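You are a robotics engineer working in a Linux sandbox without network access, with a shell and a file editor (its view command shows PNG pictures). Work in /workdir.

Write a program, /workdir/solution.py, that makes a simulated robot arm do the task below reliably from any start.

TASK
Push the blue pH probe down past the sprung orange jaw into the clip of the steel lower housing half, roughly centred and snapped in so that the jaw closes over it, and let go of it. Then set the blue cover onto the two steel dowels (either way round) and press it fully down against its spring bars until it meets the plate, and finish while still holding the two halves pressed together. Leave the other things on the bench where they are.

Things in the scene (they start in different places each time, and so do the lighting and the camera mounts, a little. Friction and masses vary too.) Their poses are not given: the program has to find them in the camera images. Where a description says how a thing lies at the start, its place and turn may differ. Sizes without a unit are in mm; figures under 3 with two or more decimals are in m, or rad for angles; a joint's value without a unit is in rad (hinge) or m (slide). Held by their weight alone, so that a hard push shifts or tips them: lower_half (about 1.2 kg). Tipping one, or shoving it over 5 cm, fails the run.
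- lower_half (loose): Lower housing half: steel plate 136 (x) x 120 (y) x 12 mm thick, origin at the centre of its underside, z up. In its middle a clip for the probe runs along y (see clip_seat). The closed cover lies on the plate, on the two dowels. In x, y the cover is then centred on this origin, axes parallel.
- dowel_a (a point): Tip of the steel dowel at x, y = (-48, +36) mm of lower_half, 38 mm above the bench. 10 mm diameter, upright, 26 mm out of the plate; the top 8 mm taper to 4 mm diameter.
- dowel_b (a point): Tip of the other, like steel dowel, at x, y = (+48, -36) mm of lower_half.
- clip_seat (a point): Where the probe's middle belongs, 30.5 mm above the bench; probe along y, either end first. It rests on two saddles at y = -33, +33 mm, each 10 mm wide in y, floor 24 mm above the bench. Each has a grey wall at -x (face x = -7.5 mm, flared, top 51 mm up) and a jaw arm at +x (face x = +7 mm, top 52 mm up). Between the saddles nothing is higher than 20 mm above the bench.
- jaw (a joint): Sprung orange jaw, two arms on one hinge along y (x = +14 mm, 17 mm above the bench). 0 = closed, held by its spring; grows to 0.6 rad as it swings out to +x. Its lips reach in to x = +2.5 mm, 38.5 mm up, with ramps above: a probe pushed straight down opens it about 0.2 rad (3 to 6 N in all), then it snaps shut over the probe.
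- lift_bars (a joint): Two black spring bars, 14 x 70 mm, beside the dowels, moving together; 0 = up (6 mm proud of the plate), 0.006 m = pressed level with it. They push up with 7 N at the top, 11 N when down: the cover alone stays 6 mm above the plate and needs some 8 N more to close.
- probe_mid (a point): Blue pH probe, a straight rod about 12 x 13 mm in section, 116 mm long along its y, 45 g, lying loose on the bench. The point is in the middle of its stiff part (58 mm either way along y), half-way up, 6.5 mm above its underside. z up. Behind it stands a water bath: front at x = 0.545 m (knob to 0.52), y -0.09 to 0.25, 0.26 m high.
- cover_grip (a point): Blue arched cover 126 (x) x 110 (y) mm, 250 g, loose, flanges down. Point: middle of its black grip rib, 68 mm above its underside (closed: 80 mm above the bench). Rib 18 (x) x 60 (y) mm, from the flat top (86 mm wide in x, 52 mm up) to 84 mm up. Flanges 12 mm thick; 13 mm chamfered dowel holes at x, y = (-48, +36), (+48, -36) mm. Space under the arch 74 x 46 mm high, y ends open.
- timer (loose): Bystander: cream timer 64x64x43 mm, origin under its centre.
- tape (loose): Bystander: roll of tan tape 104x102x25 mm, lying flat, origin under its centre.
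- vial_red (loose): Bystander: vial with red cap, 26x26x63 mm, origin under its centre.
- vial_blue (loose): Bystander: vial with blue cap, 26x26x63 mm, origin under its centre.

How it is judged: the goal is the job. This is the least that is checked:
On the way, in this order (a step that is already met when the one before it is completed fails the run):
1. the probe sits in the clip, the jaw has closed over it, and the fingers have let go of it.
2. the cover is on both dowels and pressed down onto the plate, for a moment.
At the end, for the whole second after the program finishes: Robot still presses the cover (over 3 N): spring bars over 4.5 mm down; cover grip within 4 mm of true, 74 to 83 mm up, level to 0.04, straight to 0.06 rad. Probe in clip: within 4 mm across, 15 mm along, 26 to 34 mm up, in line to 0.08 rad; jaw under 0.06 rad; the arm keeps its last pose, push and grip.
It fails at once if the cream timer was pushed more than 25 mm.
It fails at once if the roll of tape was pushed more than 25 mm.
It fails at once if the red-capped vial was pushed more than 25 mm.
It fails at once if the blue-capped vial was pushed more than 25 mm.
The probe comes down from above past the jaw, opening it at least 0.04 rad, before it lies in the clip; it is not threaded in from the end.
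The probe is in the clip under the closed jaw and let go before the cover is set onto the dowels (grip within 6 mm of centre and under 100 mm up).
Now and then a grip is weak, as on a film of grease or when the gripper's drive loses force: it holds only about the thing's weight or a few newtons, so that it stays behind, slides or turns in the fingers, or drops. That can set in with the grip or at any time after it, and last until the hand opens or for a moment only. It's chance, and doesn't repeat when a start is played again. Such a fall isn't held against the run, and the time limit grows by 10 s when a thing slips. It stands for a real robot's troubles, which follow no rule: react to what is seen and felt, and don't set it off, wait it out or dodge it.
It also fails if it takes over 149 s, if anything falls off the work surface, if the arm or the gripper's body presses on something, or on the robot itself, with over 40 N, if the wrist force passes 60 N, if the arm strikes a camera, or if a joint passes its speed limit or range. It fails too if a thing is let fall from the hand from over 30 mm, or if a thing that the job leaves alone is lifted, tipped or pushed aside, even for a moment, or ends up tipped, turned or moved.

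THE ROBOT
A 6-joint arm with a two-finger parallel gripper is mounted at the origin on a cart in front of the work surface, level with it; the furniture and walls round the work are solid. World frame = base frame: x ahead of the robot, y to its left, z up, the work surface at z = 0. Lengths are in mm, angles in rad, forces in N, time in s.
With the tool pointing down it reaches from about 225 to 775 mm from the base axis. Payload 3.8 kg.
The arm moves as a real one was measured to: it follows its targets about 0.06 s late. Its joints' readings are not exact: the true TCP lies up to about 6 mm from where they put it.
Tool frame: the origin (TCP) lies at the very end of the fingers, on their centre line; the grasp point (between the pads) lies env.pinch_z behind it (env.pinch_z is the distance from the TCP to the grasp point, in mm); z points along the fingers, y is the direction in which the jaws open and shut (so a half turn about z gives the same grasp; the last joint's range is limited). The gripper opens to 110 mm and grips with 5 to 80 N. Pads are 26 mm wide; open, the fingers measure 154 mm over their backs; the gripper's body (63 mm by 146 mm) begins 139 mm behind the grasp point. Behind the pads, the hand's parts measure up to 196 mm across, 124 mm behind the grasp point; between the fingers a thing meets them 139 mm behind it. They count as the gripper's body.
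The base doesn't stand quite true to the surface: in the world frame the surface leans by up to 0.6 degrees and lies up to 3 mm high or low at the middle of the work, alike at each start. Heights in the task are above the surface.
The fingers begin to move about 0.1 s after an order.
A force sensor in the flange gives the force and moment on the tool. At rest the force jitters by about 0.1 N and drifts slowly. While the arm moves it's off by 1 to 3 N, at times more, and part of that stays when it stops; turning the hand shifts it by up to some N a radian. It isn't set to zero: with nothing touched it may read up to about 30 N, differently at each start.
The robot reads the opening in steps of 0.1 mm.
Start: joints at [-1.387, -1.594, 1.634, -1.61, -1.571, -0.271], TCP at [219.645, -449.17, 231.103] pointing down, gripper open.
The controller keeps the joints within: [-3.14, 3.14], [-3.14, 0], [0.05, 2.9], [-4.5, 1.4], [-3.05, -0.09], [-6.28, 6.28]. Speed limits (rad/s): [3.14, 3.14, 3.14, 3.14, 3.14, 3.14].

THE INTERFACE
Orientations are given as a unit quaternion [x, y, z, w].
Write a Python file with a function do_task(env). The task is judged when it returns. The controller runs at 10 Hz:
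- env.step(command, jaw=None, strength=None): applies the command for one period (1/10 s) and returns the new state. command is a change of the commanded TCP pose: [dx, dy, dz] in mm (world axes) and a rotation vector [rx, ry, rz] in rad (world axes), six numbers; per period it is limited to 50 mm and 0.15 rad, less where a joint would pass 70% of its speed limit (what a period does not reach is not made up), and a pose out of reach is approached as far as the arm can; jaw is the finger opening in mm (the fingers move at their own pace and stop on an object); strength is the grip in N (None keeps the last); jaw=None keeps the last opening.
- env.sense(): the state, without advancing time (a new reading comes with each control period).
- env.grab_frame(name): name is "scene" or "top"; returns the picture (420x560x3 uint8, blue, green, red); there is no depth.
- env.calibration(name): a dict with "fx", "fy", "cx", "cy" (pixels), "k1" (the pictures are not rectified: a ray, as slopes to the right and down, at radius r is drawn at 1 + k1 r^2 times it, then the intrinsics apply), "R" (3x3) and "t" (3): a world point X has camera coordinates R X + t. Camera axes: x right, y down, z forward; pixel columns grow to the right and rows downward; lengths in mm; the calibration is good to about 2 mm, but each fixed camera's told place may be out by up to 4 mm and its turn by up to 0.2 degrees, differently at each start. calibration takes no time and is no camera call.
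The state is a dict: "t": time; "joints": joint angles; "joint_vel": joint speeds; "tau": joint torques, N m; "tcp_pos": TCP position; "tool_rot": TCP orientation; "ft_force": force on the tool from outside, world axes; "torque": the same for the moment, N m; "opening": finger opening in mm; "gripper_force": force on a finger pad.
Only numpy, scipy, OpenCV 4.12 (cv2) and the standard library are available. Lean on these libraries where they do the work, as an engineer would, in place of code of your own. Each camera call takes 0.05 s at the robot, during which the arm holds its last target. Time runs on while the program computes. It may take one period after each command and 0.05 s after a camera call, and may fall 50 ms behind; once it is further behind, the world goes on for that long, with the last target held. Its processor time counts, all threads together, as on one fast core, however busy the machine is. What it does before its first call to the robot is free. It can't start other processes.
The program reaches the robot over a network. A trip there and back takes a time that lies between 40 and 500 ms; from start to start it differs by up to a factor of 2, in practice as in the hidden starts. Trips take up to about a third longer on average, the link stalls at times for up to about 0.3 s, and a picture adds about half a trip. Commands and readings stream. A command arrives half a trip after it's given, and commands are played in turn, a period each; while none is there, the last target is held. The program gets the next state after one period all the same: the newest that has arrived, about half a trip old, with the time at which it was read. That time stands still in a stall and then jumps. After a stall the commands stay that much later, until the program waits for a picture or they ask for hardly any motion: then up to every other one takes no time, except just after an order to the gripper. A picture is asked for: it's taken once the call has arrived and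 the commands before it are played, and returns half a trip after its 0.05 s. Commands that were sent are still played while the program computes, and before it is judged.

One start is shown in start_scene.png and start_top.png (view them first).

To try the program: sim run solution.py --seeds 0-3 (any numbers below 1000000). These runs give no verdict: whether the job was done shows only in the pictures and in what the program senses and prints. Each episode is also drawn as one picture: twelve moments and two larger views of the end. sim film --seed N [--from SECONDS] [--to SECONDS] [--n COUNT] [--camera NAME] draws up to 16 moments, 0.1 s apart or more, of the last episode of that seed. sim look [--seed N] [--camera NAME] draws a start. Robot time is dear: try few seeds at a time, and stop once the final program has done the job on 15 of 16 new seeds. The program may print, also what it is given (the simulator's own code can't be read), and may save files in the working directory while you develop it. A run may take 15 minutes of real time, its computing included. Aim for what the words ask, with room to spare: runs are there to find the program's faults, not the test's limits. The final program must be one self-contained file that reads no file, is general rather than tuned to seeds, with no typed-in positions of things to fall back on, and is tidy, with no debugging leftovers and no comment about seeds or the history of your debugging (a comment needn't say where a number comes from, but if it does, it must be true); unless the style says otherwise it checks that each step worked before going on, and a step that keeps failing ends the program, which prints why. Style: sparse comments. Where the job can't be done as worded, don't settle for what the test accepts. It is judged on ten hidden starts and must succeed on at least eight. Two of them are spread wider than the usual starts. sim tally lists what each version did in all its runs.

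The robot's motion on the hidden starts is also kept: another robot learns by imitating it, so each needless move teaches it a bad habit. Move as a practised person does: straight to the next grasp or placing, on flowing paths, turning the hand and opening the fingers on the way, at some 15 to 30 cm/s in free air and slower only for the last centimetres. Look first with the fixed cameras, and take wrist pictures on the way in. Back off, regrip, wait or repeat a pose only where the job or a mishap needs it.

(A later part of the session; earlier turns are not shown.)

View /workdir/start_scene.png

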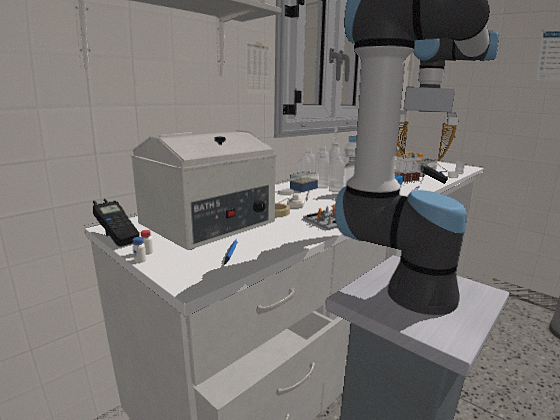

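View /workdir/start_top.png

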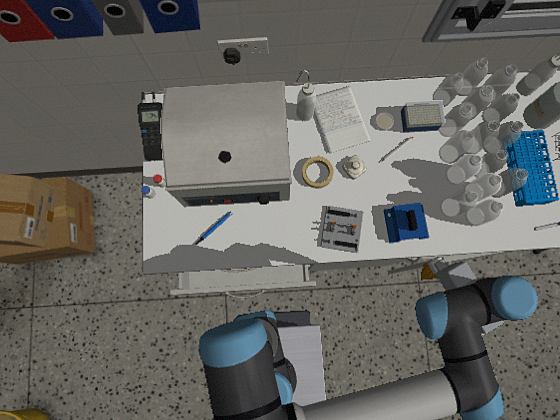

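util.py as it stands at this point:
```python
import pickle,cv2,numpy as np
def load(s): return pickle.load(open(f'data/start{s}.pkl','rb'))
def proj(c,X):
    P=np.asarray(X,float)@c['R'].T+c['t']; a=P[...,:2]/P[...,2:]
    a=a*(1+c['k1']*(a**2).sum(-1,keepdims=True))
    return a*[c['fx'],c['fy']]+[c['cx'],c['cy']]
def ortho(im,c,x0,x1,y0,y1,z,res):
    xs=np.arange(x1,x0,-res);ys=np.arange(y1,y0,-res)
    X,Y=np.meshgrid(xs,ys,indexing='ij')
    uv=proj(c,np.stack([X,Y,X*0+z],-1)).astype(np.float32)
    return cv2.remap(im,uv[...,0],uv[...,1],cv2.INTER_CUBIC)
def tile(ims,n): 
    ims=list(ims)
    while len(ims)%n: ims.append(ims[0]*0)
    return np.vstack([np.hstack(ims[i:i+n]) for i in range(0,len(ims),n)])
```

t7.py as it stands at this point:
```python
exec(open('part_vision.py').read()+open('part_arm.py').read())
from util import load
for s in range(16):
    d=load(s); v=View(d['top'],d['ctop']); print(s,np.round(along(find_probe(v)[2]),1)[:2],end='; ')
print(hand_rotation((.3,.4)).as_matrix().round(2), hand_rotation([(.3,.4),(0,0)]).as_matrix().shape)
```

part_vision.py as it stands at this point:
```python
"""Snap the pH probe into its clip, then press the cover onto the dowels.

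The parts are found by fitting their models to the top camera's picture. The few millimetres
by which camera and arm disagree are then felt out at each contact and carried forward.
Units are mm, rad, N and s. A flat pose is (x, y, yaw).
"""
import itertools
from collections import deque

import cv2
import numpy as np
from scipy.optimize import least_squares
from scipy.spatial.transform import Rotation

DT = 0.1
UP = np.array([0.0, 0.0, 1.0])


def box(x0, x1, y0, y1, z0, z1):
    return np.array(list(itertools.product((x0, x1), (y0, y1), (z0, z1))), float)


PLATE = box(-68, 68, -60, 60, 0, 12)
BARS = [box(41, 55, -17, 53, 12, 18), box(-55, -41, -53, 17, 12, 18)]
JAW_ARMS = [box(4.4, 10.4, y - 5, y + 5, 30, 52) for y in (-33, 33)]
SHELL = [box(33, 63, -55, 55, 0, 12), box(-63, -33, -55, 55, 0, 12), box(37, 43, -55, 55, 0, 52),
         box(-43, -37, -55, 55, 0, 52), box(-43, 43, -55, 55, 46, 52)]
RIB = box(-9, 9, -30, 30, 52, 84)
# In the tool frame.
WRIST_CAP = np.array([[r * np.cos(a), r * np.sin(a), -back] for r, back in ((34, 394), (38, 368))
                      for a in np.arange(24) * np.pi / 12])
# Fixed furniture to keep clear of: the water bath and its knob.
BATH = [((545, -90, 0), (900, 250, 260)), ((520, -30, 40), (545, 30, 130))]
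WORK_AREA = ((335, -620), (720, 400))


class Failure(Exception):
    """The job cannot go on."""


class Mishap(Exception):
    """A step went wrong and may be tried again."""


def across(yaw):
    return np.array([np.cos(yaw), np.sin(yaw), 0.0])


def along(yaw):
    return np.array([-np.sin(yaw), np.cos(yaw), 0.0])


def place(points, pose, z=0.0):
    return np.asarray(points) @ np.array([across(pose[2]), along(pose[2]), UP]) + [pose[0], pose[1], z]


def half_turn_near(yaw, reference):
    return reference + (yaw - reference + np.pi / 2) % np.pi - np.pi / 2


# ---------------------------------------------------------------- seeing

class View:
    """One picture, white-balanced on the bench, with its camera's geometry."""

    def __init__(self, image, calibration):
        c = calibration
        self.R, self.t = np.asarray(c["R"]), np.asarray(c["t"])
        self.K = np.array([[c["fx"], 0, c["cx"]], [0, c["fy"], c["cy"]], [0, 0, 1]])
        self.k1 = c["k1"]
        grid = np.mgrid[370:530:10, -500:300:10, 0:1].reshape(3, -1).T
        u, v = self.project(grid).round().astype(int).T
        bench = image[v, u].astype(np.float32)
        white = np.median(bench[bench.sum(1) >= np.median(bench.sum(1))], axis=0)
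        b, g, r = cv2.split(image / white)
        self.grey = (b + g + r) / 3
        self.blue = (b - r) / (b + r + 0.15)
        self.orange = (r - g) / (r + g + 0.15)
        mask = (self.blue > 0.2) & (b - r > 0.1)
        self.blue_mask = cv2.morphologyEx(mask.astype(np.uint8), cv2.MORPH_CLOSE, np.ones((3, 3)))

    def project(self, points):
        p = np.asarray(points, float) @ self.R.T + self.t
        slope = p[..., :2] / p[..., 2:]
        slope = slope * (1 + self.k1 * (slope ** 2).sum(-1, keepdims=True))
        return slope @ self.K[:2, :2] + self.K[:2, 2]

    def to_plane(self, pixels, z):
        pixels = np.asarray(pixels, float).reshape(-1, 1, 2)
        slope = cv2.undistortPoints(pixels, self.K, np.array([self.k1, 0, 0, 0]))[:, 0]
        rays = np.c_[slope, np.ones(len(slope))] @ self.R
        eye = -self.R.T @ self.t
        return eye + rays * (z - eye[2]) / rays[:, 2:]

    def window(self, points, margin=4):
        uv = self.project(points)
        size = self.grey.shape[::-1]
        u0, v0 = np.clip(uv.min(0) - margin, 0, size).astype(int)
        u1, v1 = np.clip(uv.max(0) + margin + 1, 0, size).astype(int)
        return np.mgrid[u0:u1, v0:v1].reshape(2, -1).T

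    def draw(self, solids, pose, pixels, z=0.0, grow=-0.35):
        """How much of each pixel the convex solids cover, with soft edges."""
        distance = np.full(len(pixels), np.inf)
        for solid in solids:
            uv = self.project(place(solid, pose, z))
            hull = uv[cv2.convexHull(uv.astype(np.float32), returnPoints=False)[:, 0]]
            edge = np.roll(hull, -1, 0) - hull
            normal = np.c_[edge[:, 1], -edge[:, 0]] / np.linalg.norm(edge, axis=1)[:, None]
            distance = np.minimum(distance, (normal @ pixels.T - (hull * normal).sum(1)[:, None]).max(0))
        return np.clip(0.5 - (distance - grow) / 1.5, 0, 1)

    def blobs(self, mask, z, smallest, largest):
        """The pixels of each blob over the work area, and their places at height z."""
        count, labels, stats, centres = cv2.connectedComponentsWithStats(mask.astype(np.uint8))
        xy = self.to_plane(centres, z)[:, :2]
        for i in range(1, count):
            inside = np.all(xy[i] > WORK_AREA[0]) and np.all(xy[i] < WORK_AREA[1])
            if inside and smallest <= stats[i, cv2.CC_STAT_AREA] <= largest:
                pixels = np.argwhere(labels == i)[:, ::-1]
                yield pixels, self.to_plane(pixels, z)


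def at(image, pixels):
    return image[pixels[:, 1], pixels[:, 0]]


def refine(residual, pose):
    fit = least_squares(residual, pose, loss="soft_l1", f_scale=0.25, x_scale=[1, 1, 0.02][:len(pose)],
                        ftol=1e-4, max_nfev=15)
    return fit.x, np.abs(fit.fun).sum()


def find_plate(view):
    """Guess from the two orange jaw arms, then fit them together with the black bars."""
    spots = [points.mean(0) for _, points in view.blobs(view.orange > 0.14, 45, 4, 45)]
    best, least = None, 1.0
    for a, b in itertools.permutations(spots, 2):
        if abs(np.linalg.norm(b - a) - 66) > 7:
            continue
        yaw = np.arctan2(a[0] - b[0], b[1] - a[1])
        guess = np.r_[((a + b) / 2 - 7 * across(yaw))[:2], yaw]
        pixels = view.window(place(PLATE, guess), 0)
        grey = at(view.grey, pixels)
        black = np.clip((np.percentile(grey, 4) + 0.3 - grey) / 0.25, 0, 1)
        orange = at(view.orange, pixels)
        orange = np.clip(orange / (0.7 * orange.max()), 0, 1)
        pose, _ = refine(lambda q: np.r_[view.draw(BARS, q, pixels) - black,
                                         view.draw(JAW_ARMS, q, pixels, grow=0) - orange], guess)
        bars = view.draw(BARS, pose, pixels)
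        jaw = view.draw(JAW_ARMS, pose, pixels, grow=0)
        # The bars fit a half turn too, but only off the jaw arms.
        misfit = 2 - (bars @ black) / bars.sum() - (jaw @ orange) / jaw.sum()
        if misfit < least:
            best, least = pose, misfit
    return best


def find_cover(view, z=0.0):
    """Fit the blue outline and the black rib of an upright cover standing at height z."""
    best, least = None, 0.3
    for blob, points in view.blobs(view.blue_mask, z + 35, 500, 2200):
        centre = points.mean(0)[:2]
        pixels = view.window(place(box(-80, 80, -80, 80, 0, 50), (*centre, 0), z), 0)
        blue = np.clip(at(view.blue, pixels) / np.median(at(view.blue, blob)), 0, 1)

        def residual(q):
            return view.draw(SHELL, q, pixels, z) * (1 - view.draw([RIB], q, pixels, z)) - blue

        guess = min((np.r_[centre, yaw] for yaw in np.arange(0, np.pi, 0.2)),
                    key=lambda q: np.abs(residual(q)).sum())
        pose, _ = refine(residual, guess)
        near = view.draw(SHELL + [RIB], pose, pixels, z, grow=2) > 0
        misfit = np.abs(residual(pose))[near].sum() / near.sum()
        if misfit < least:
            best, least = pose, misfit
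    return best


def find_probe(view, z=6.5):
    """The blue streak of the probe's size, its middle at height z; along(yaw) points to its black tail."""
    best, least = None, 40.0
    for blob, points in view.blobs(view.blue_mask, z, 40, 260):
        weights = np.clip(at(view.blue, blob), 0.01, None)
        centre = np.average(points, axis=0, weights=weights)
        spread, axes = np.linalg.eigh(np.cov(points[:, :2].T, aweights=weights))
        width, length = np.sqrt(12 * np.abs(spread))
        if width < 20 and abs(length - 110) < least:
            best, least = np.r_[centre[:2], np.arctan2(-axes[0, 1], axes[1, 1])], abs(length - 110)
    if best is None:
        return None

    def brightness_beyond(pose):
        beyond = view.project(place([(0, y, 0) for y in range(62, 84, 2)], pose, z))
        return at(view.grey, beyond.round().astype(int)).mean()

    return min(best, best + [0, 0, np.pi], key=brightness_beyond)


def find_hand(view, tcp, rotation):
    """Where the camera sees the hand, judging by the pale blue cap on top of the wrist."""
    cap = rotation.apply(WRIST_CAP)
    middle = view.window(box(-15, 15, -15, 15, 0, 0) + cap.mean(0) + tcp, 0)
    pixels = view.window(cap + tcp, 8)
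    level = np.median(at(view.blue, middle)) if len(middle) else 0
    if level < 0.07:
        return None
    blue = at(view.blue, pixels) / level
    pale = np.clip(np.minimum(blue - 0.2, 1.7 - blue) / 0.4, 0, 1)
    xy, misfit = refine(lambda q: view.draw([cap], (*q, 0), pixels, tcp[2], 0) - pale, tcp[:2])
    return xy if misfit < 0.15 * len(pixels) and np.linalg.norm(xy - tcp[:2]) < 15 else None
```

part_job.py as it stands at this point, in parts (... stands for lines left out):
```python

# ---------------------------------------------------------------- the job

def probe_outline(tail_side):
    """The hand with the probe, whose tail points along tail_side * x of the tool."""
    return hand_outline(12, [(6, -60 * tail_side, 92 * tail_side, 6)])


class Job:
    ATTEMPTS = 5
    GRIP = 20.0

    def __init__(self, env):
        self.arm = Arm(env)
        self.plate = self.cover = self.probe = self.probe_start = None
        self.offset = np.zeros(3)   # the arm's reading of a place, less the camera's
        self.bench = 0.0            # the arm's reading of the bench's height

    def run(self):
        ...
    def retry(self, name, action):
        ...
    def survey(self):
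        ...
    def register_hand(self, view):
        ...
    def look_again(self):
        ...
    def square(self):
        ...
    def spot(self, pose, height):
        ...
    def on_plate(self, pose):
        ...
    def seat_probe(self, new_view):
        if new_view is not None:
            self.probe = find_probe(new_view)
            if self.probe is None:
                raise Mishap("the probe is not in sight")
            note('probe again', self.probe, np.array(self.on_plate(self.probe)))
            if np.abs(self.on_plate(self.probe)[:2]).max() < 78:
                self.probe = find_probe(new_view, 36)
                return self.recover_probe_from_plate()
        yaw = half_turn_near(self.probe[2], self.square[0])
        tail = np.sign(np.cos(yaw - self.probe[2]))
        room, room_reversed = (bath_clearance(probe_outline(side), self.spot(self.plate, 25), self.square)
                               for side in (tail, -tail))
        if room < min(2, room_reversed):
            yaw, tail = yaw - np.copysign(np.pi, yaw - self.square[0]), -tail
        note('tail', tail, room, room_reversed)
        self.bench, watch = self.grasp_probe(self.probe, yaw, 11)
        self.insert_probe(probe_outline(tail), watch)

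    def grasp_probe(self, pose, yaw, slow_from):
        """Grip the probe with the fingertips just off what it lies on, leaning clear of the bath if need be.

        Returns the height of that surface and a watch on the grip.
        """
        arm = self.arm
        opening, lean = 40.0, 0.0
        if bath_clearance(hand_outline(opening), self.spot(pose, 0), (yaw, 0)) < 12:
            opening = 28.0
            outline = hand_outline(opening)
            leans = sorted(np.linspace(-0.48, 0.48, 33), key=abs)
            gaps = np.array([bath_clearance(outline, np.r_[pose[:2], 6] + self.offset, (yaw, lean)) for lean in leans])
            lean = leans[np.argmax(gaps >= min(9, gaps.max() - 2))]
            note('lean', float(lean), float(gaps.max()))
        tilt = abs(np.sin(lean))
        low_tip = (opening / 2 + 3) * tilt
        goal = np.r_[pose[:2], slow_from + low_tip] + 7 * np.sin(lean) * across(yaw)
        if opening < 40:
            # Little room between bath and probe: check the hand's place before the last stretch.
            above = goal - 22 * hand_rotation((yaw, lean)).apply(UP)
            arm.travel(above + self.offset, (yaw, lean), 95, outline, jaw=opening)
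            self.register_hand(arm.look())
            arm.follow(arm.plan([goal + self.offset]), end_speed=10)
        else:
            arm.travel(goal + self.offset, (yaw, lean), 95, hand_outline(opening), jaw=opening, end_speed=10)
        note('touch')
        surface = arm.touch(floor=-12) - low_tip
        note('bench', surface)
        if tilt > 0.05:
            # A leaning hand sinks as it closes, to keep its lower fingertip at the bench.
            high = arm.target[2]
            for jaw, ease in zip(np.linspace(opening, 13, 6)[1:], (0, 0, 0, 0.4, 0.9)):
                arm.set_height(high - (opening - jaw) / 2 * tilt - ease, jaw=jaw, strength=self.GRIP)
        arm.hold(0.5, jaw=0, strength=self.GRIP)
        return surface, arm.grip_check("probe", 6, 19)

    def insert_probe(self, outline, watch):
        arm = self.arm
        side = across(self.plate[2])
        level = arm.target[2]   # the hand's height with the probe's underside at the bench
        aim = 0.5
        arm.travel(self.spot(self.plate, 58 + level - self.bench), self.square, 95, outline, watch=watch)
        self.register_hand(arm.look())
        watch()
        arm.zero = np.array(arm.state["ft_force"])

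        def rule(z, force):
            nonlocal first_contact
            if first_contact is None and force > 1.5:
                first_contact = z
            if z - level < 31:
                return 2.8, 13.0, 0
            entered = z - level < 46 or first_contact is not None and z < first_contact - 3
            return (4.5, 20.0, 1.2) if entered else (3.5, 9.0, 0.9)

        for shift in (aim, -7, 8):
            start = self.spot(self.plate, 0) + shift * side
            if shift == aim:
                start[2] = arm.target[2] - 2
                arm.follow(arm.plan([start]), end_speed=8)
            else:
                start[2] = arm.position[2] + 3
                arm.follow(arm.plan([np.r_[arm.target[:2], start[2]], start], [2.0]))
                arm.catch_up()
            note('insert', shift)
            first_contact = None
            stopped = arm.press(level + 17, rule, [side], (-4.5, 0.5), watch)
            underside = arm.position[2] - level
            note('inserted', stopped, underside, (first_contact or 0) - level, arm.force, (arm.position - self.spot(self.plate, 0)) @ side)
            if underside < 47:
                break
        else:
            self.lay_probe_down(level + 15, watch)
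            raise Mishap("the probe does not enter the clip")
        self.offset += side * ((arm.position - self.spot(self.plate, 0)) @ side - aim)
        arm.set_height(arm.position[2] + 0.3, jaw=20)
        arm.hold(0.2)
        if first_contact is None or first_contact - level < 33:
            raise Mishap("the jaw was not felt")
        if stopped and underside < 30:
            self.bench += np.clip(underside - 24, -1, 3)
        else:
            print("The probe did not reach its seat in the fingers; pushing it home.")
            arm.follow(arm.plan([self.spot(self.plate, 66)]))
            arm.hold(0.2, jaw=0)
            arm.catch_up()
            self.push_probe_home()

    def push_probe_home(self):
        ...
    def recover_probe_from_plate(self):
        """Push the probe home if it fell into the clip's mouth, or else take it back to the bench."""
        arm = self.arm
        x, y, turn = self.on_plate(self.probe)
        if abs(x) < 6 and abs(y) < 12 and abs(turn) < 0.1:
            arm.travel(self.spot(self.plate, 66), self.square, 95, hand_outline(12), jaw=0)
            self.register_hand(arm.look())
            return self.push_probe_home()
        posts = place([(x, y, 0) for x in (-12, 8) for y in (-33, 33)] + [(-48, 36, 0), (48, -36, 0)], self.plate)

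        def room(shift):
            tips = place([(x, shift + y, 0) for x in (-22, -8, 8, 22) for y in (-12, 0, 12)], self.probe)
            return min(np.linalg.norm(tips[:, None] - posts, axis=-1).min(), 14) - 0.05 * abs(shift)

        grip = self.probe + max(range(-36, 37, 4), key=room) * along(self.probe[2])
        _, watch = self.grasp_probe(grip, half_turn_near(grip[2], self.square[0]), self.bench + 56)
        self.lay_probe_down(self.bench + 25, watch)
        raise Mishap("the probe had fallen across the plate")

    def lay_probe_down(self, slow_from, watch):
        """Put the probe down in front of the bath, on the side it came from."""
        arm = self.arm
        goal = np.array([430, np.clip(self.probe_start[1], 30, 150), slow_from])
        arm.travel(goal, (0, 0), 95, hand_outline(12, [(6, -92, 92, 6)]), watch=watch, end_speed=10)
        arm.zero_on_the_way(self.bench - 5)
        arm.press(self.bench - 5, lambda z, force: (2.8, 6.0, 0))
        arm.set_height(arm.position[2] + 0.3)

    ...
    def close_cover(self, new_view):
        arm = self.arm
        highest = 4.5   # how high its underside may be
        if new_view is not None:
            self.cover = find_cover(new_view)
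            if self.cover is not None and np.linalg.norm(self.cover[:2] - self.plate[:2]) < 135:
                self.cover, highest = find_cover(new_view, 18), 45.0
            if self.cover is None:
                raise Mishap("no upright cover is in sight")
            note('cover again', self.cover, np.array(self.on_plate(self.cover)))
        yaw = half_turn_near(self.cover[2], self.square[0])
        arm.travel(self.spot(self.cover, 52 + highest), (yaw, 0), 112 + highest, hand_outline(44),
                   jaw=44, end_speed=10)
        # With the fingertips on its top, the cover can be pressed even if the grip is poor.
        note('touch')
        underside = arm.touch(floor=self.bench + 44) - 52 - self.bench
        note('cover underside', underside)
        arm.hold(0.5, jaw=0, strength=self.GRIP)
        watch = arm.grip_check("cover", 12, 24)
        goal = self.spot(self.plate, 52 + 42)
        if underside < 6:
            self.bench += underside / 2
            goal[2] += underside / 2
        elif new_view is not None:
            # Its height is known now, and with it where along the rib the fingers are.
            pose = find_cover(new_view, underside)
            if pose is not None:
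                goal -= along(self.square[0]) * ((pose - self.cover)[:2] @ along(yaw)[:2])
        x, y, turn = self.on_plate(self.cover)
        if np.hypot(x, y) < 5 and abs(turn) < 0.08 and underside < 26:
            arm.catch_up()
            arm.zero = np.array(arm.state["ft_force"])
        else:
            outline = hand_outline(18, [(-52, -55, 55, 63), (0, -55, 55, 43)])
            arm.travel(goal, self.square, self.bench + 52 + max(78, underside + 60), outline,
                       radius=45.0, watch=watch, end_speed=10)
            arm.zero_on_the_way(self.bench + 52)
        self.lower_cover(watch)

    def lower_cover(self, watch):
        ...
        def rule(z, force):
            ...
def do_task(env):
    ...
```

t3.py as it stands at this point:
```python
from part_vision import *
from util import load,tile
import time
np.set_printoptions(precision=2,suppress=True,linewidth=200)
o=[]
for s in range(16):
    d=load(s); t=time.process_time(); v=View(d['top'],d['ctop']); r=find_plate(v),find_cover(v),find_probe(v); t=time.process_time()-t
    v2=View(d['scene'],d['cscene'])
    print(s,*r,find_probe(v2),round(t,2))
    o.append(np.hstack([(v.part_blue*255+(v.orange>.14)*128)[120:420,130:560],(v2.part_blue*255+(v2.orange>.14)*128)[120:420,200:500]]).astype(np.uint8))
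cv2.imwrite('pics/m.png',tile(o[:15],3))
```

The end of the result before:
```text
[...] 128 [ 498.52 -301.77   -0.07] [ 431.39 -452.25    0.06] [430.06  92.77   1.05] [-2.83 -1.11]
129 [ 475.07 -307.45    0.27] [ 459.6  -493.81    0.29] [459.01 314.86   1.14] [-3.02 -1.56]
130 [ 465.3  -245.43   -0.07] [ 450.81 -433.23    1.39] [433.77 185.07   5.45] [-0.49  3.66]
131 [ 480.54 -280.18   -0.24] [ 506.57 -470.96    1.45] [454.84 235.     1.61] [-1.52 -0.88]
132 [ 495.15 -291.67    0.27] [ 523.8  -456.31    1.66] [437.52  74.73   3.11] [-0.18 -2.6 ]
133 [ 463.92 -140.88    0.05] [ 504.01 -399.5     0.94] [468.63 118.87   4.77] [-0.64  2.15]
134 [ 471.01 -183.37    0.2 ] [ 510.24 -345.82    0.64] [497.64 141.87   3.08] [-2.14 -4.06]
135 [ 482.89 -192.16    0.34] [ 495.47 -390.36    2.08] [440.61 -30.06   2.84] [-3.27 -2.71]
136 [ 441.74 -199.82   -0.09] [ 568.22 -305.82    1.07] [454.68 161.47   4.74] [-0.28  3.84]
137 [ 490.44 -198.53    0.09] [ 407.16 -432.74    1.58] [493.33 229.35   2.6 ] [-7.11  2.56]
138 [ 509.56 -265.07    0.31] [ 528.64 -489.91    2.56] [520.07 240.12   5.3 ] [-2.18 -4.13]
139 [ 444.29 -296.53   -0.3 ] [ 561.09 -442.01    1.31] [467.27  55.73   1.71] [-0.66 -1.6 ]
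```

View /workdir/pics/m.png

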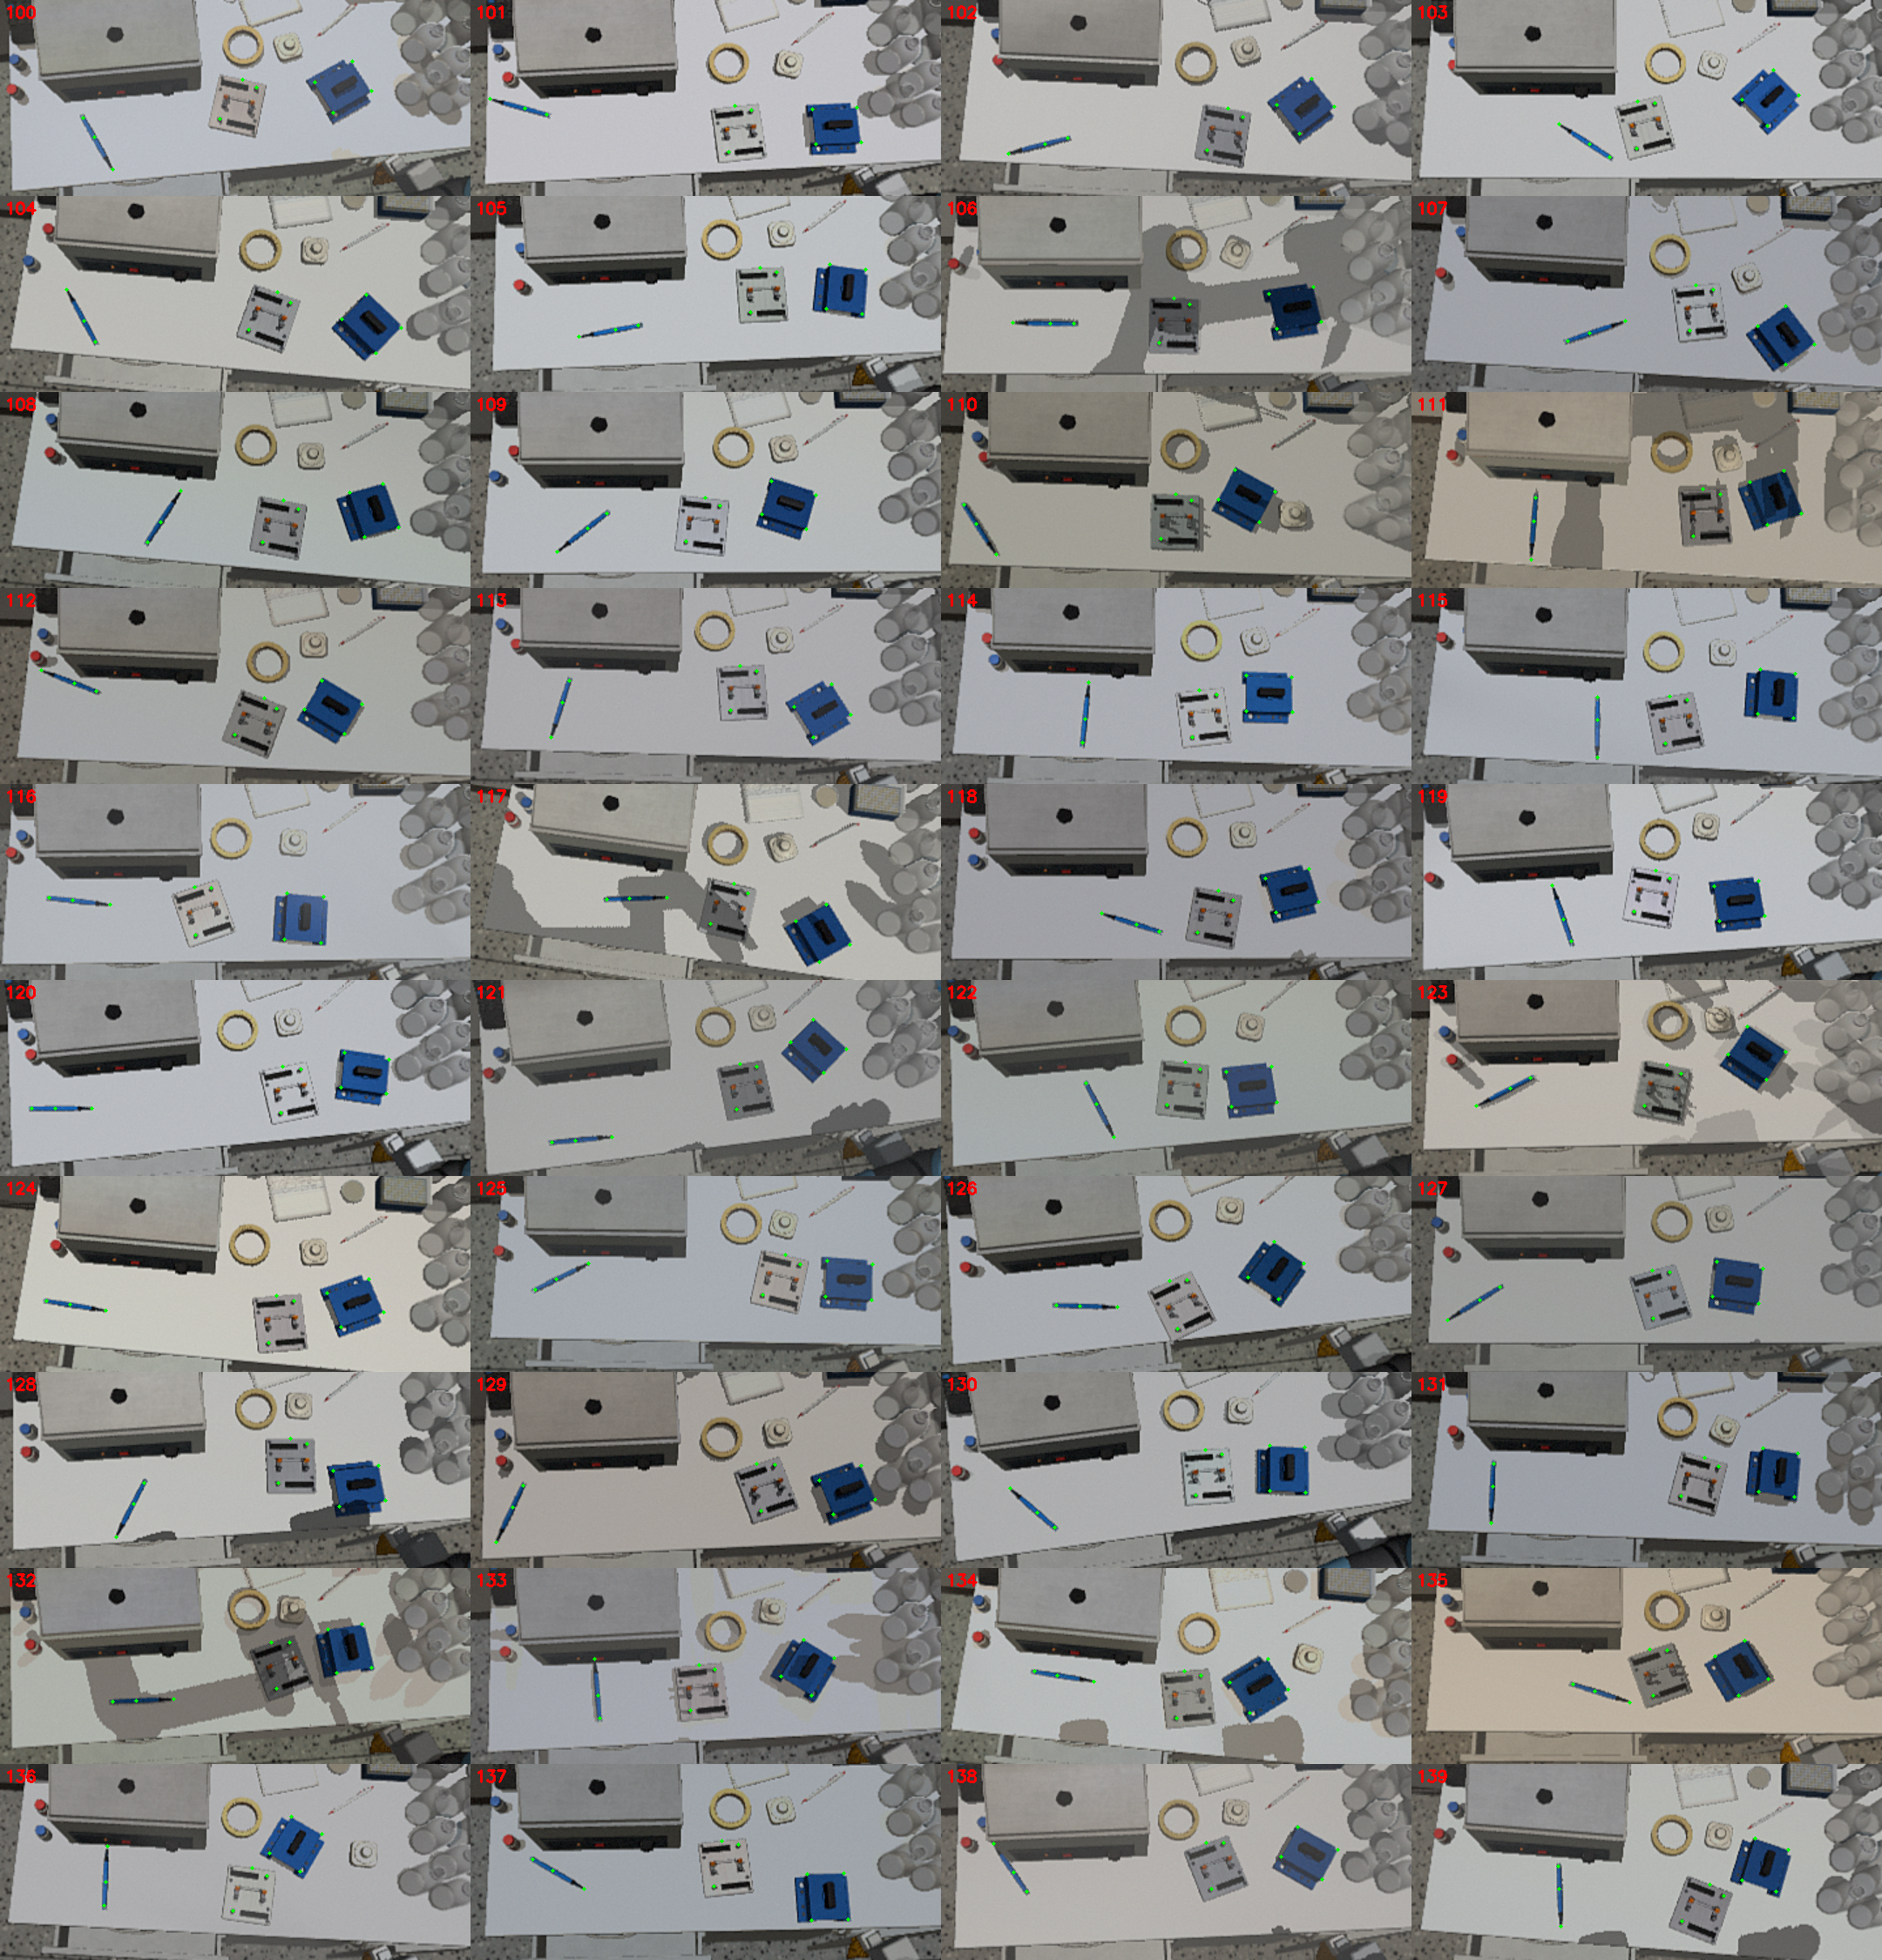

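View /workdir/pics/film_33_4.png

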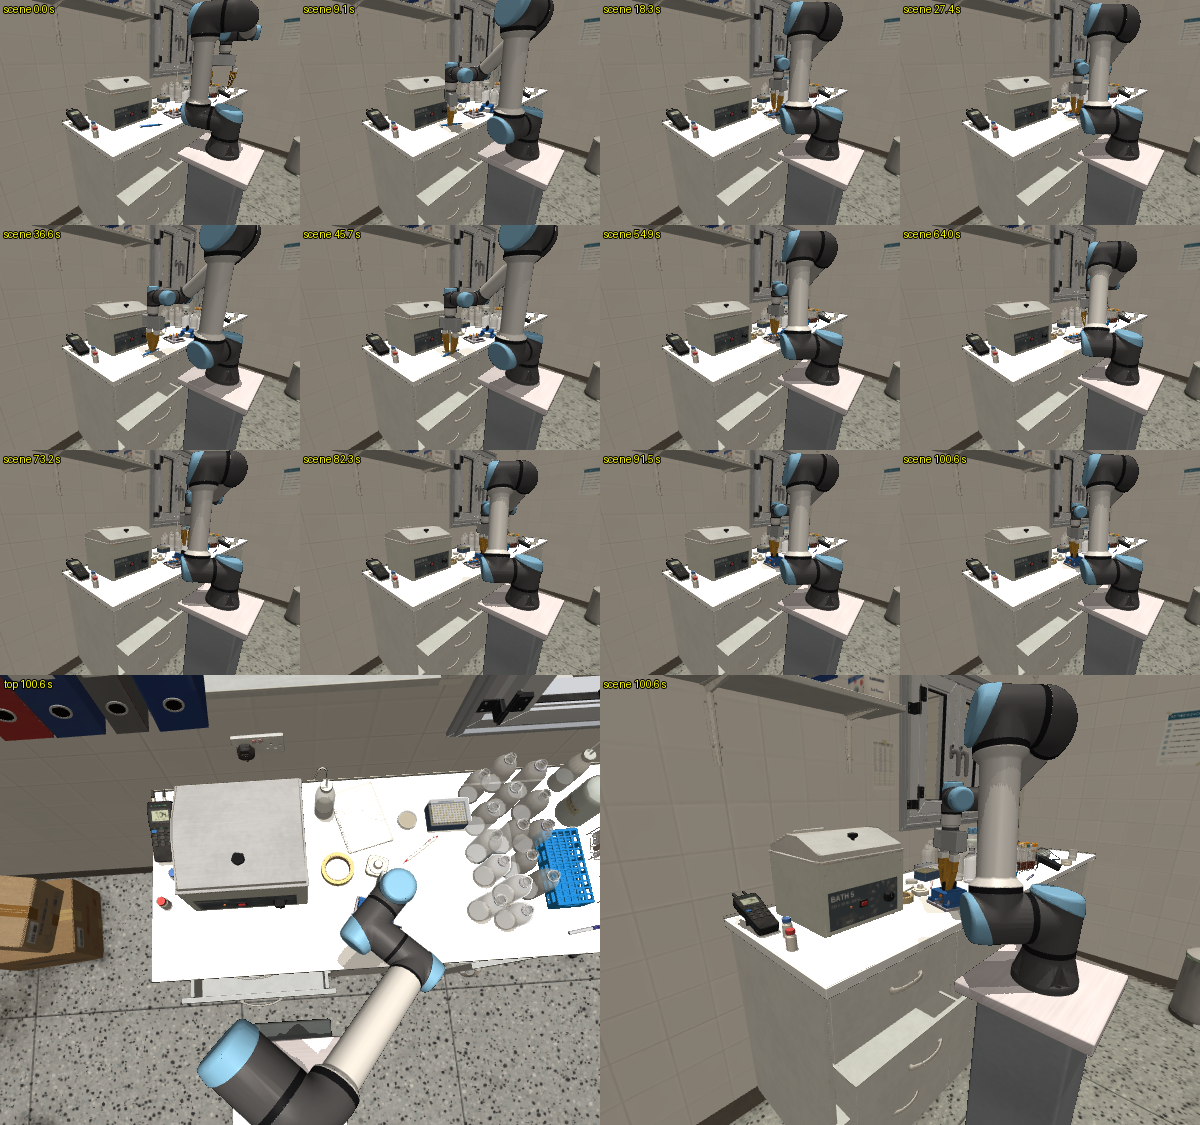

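```bash
cd /workdir; python3 - <<'E'
import re
s=open('part_vision.py').read()
a=s.index("    if best is None:\n        return None\n\n    def brightness"); b=s.index("\n\ndef find_hand")
s=s[:a]+"    return best\n"+s[b:]
s=s.replace("its middle at height z; along(yaw) points to its black tail.","with its middle at height z.")
open('part_vision.py','w').write(s)
s=open('part_job.py').read()
a=s.index("def probe_outline"); b=s.index("class Job")
s=s[:a]+s[b:]
s=s.replace("    GRIP = 20.0\n","    GRIP = 20.0\n    WITH_PROBE = hand_outline(12, [(6, -60, 60, 6)])\n    WITH_COVER = hand_outline(18, [(-52, -55, 55, 63), (0, -55, 55, 43)])\n")
a=s.index("        yaw = half_turn_near(self.probe[2], self.square[0])\n        tail"); b=s.index("        note('touch')\n        surface")
s=s[:a]+'''        self.bench, watch = self.grasp_probe(self.probe, 11)
        self.insert_probe(watch)

    def choose_grasp(self, pose, yaw):
        """Opening, lean and shift along the probe that keep the hand clear of the bath."""
        centre = np.r_[pose[:2], 6] + self.offset
        leans = sorted(np.linspace(-0.48, 0.48, 25), key=abs)
        wide = hand_outline(self.WIDE)
        for lean in leans[:9]:
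            if bath_clearance(wide, centre, (yaw, lean)) > 14:
                return self.WIDE, lean, 0
        narrow = hand_outline(self.NARROW)

        def merit(choice):
            lean, shift = choice
            gap = bath_clearance(narrow, centre + shift * along(yaw), (yaw, lean))
            return min(gap, 9) - 8 * abs(lean) - 0.15 * abs(shift)

        return self.NARROW, *max(itertools.product(leans, (0, -5, 5, -10, 10)), key=merit)

    def grasp_probe(self, pose, slow_from):
        """Grip the probe with the fingertips just off what it lies on.

        Returns the height of that surface and a watch on the grip.
        """
        arm = self.arm
        yaw = half_turn_near(pose[2], self.square[0])
        opening, lean, self.grip_shift = self.choose_grasp(pose, yaw)
        note('grasp', opening, float(lean), self.grip_shift)
        outline = hand_outline(opening)
        tilt = abs(np.sin(lean))
        low_tip = (opening / 2 + 3) * tilt
        goal = np.r_[pose[:2], slow_from + low_tip] + self.grip_shift * along(yaw) + 7 * np.sin(lean) * across(yaw)
        if opening == self.NARROW:
            # Little room between bath and probe: check the hand's place before the last stretch.
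            above = goal - 22 * hand_rotation((yaw, lean)).apply(UP)
            arm.travel(above + self.offset, (yaw, lean), 95, outline, jaw=opening)
            self.register_hand(arm.look())
            arm.follow(arm.plan([goal + self.offset]), end_speed=10)
        else:
            arm.travel(goal + self.offset, (yaw, lean), 95, outline, jaw=opening, end_speed=10)
'''+s[b:]
s=s.replace("    GRIP = 20.0\n","    GRIP = 20.0\n    WIDE, NARROW = 40.0, 28.0   # openings for taking the probe\n")
s=s.replace("def insert_probe(self, outline, watch)","def insert_probe(self, watch)")
s=s.replace("        arm.travel(self.spot(self.plate, 58 + level - self.bench), self.square, 95, outline, watch=watch)",
"        # An off-centre grip is shared out between the fingers' room and the probe's centring.\n        lengthwise = 0.5 * self.grip_shift * along(self.square[0])\n        arm.travel(self.spot(self.plate, 58 + level - self.bench) + lengthwise, self.square, 95, self.WITH_PROBE,\n                   watch=watch)")
s=s.replace("start = self.spot(self.plate, 0) + shift * side","start = self.spot(self.plate, 0) + lengthwise + shift * side")
s=s.replace("self.grasp_probe(grip, half_turn_near(grip[2], self.square[0]), self.bench + 56)","self.grasp_probe(grip, self.bench + 56)")
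s=s.replace("hand_outline(12, [(6, -92, 92, 6)])","self.WITH_PROBE")
s=s.replace("            outline = hand_outline(18, [(-52, -55, 55, 63), (0, -55, 55, 43)])\n","").replace("underside + 60), outline,","underside + 60), self.WITH_COVER,")
s=s.replace("np.clip(underside - 24, -1, 3)","np.clip(underside - 24, 0, 3)")
s=s.replace("        self.bench = 0.0 ","        self.grip_shift = 0.0       # how far from its middle the probe is gripped\n        self.bench = 0.0 ")
open('part_job.py','w').write(s)
E
cat > t9.py <<'E'
import time
exec(open('part_vision.py').read()+open('part_arm.py').read()+open('part_job.py').read())
from util import load,tile
np.set_printoptions(precision=2,suppress=True,linewidth=200)
N=[]
def note(*a): N.append(a)
class Env:
    def __init__(s,d): s.d=d; s.p=np.array([219.6,-449.2,231.1]); s.n=0; s.mx=np.zeros(2)
    def calibration(s,n): return s.d['ctop']
    def grab_frame(s,n): return s.d['top']
    def sense(s): return dict(tcp_pos=s.p,tool_rot=[.5295,.8483,0,0],ft_force=np.zeros(3),t=s.n/10,opening=10,gripper_force=1)
    def step(s,c,**k): s.p=s.p+c[:3]; s.n+=1; s.mx=np.maximum(s.mx,[np.linalg.norm(c[:3]),np.linalg.norm(c[3:])]); return s.sense()
Arm.touch=lambda s,floor:(s.set_height(s.target[2]-6),s.target[2])[1]
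for sd in [*range(16),*range(100,140)]:
    e=Env(load(sd)); j=Job(e); j.survey(); j.offset=np.array([1,3.,0]); j.register_hand=lambda v:None; N.clear(); t=time.process_time()
    j.bench,w=j.grasp_probe(j.probe,11); a=j.arm; g=bath_clearance(hand_outline(N[0][1]),a.target,a.attitude)
    a.travel(j.spot(j.plate,59),j.square,95,j.WITH_PROBE); a.set_height(30); g2=bath_clearance(hand_outline(20),a.target,a.attitude)
    a.travel(j.spot(j.cover,56),(half_turn_near(j.cover[2],j.square[0]),0),116,hand_outline(44)); a.travel(j.spot(j.plate,94),j.square,135,j.WITH_COVER,radius=45.)
    R=[n for n in N if n[0]=='route']
    print(sd,np.array(N[0][1:]),round(g),round(g2),[(r[1],round(r[2]),round(r[3])) for r in R],e.n,e.mx[1].round(2),round(time.process_time()-t,2))
o=[cv2.resize(load(s)['top'][165:255,140:280],None,fx=5,fy=5,interpolation=0) for s in (133,112,138,101)]
cv2.imwrite('pics/m.png',tile(o,2))
E
python3 t9.py
```

View /workdir/pics/m.png

```text
0 [40.  0.  0.] 55 148 [(0, 55, 15), (2, 15, 15), (0, 148, 15), (0, 128, 15)] 128 0.1 0.05
1 [40.    0.04  0.  ] 15 94 [(0, 15, 14), (0, 15, 14), (0, 94, 15), (0, 90, 15)] 120 0.1 0.03
2 [40.  0.  0.] 45 146 [(0, 45, 15), (1, 23, 15), (0, 146, 15), (0, 125, 15)] 121 0.1 0.05
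3 [40.  0.  0.] 17 173 [(0, 17, 15), (1, 17, 15), (0, 173, 15), (0, 150, 15)] 116 0.08 0.05
4 [40.    0.08  0.  ] 17 163 [(0, 18, 15), (1, 15, 15), (0, 163, 15), (0, 144, 15)] 115 0.12 0.03
5 [28.   0.4  0. ] 7 141 [(0, 18, 14), (1, 13, 13), (0, 141, 15), (0, 121, 15)] 131 0.1 0.06
6 [28.    0.48  0.  ] 7 49 [(0, 20, 15), (1, 14, 13), (0, 49, 15), (0, 26, 15)] 133 0.13 0.07
7 [28.    0.48  0.  ] 7 62 [(0, 19, 15), (1, 13, 12), (0, 62, 15), (0, 39, 15)] 134 0.13 0.07
8 [40.  0.  0.] 48 86 [(0, 48, 15), (0, 39, 15), (0, 86, 15), (0, 79, 15)] 117 0.06 0.03
9 [40.  0.  0.] 55 166 [(0, 55, 15), (0, 37, 15), (0, 166, 15), (0, 150, 15)] 124 0.11 0.03
10 [40.  0.  0.] 54 64 [(0, 54, 15), (1, 16, 15), (0, 64, 15), (0, 40, 15)] 113 0.13 0.04
11 [40.  0.  0.] 74 118 [(0, 74, 15), (0, 31, 15), (0, 118, 15), (0, 96, 15)] 121 0.12 0.03
12 [28.   0.2  0. ] 10 166 [(0, 16, 14), (0, 10, 9), (0, 166, 15), (0, 142, 15)] 123 0.06 0.05
13 [40.  0.  0.] 62 44 [(0, 55, 15), (2, 12, 15), (0, 44, 15), (0, 20, 15)] 139 0.13 0.07
14 [28.    0.36  0.  ] 7 118 [(0, 15, 12), (0, 7, 6), (0, 118, 15), (0, 109, 15)] 138 0.13 0.05
15 [40.  0.  0.] 36 61 [(0, 36, 15), (1, 15, 15), (0, 61, 15), (0, 39, 15)] 113 0.13 0.04
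100 [40.  0.  0.] 33 70 [(0, 33, 15), (2, 20, 15), (0, 70, 15), (0, 48, 15)] 127 0.12 0.06
101 [28.    0.32  0.  ] 12 120 [(0, 21, 15), (0, 12, 11), (0, 120, 15), (0, 105, 15)] 140 0.04 0.05
102 [40.  0.  0.] 71 145 [(0, 71, 15), (0, 46, 15), (0, 145, 15), (0, 124, 15)] 121 0.13 0.03
103 [40.  0.  0.] 37 22 [(0, 42, 15), (0, 20, 15), (0, 22, 15), (0, 22, 15)] 113 0.13 0.03
104 [40.  0.  0.] 59 120 [(0, 59, 15), (1, 15, 15), (0, 120, 15), (0, 98, 15)] 125 0.08 0.04
105 [40.  0.  0.] 37 149 [(0, 37, 15), (1, 16, 15), (0, 149, 15), (0, 129, 15)] 121 0.13 0.04
106 [40.    0.04  0.  ] 18 53 [(0, 18, 15), (0, 18, 15), (0, 53, 15), (0, 38, 15)] 123 0.03 0.03
107 [40.  0.  0.] 27 150 [(0, 31, 15), (1, 15, 15), (0, 150, 15), (0, 130, 15)] 113 0.13 0.03
108 [40.  0.  0.] 51 145 [(0, 51, 15), (0, 28, 15), (0, 145, 15), (0, 123, 15)] 119 0.13 0.03
109 [40.  0.  0.] 23 36 [(0, 23, 15), (0, 17, 15), (0, 36, 15), (0, 25, 15)] 116 0.12 0.03
110 [40.  0.  0.] 59 41 [(0, 51, 15), (0, 18, 15), (0, 41, 15), (0, 30, 15)] 124 0.09 0.03
111 [40.  0.  0.] 60 156 [(0, 64, 15), (1, 16, 15), (0, 156, 15), (0, 134, 15)] 121 0.13 0.04
112 [28.    0.44  5.  ] 8 87 [(0, 17, 13), (0, 12, 12), (0, 87, 15), (0, 64, 15)] 133 0.05 0.05
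113 [40.  0.  0.] 32 124 [(0, 32, 15), (1, 18, 15), (0, 124, 15), (0, 102, 15)] 124 0.1 0.05
114 [40.  0.  0.] 70 96 [(0, 76, 15), (0, 29, 15), (0, 96, 15), (0, 84, 15)] 111 0.13 0.03
115 [40.  0.  0.] 55 91 [(0, 62, 15), (0, 16, 15), (0, 91, 15), (0, 81, 15)] 117 0.13 0.03
116 [28.    0.24  0.  ] 13 12 [(0, 20, 15), (1, 11, 11), (0, 12, 11), (0, 12, 11)] 135 0.13 0.07
117 [40.    0.12  0.  ] 15 91 [(0, 16, 14), (1, 16, 15), (0, 91, 15), (0, 68, 15)] 119 0.13 0.03
118 [40.  0.  0.] 44 153 [(0, 44, 15), (0, 41, 15), (0, 153, 15), (0, 131, 15)] 105 0.08 0.02
119 [40.  0.  0.] 42 66 [(0, 48, 15), (1, 15, 15), (0, 66, 15), (0, 44, 15)] 111 0.13 0.04
120 [40.    0.08  0.  ] 15 178 [(0, 16, 14), (0, 15, 14), (0, 178, 15), (0, 159, 15)] 130 0.07 0.03
121 [40.  0.  0.] 74 147 [(0, 74, 15), (0, 28, 15), (0, 147, 15), (0, 126, 15)] 120 0.13 0.03
122 [40.  0.  0.] 29 72 [(0, 31, 15), (2, 16, 15), (0, 72, 15), (0, 51, 15)] 109 0.13 0.04
123 [28.    0.24  0.  ] 10 82 [(0, 16, 14), (2, 10, 9), (0, 82, 15), (0, 60, 15)] 131 0.08 0.07
124 [40.  0.  0.] 28 128 [(0, 28, 15), (0, 24, 15), (0, 128, 15), (0, 113, 15)] 123 0.05 0.03
125 [28.   0.2  0. ] 7 204 [(0, 12, 10), (1, 7, 6), (0, 204, 15), (0, 185, 15)] 130 0.06 0.06
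126 [40.  0.  0.] 17 69 [(0, 17, 15), (0, 17, 15), (0, 69, 15), (0, 69, 15)] 115 0.08 0.03
127 [40.  0.  0.] 39 45 [(0, 29, 15), (1, 16, 15), (0, 45, 15), (0, 46, 15)] 121 0.08 0.04
128 [40.  0.  0.] 50 176 [(0, 50, 15), (1, 17, 15), (0, 176, 15), (0, 156, 15)] 114 0.12 0.04
129 [40.  0.  0.] 67 164 [(0, 60, 15), (1, 17, 15), (0, 164, 15), (0, 146, 15)] 129 0.06 0.05
130 [40.  0.  0.] 38 125 [(0, 38, 15), (1, 16, 15), (0, 125, 15), (0, 102, 15)] 125 0.13 0.05
131 [40.  0.  0.] 50 162 [(0, 55, 15), (1, 17, 15), (0, 162, 15), (0, 142, 15)] 129 0.13 0.05
132 [40.  0.  0.] 32 148 [(0, 32, 15), (1, 15, 15), (0, 148, 15), (0, 129, 15)] 118 0.13 0.04
133 [40.  0.  0.] 36 15 [(0, 39, 15), (2, 14, 14), (0, 15, 14), (0, 15, 14)] 124 0.13 0.05
134 [28.    0.24  0.  ] 9 45 [(0, 16, 14), (1, 9, 8), (0, 45, 15), (0, 33, 15)] 122 0.09 0.05
135 [40.  0.  0.] 18 45 [(0, 22, 15), (1, 16, 15), (0, 45, 15), (0, 34, 15)] 113 0.13 0.03
136 [40.  0.  0.] 50 86 [(0, 55, 15), (0, 18, 15), (0, 86, 15), (0, 67, 15)] 120 0.13 0.03
137 [28.    0.28  0.  ] 10 67 [(0, 16, 14), (2, 10, 9), (0, 67, 15), (0, 45, 15)] 143 0.13 0.07
138 [28.    0.44 -5.  ] 7 120 [(0, 15, 12), (1, 2, 1), (0, 120, 15), (0, 101, 15)] 138 0.13 0.06
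139 [40.  0.  0.] 29 188 [(0, 30, 15), (2, 16, 15), (0, 188, 15), (0, 169, 15)] 125 0.13 0.06
```

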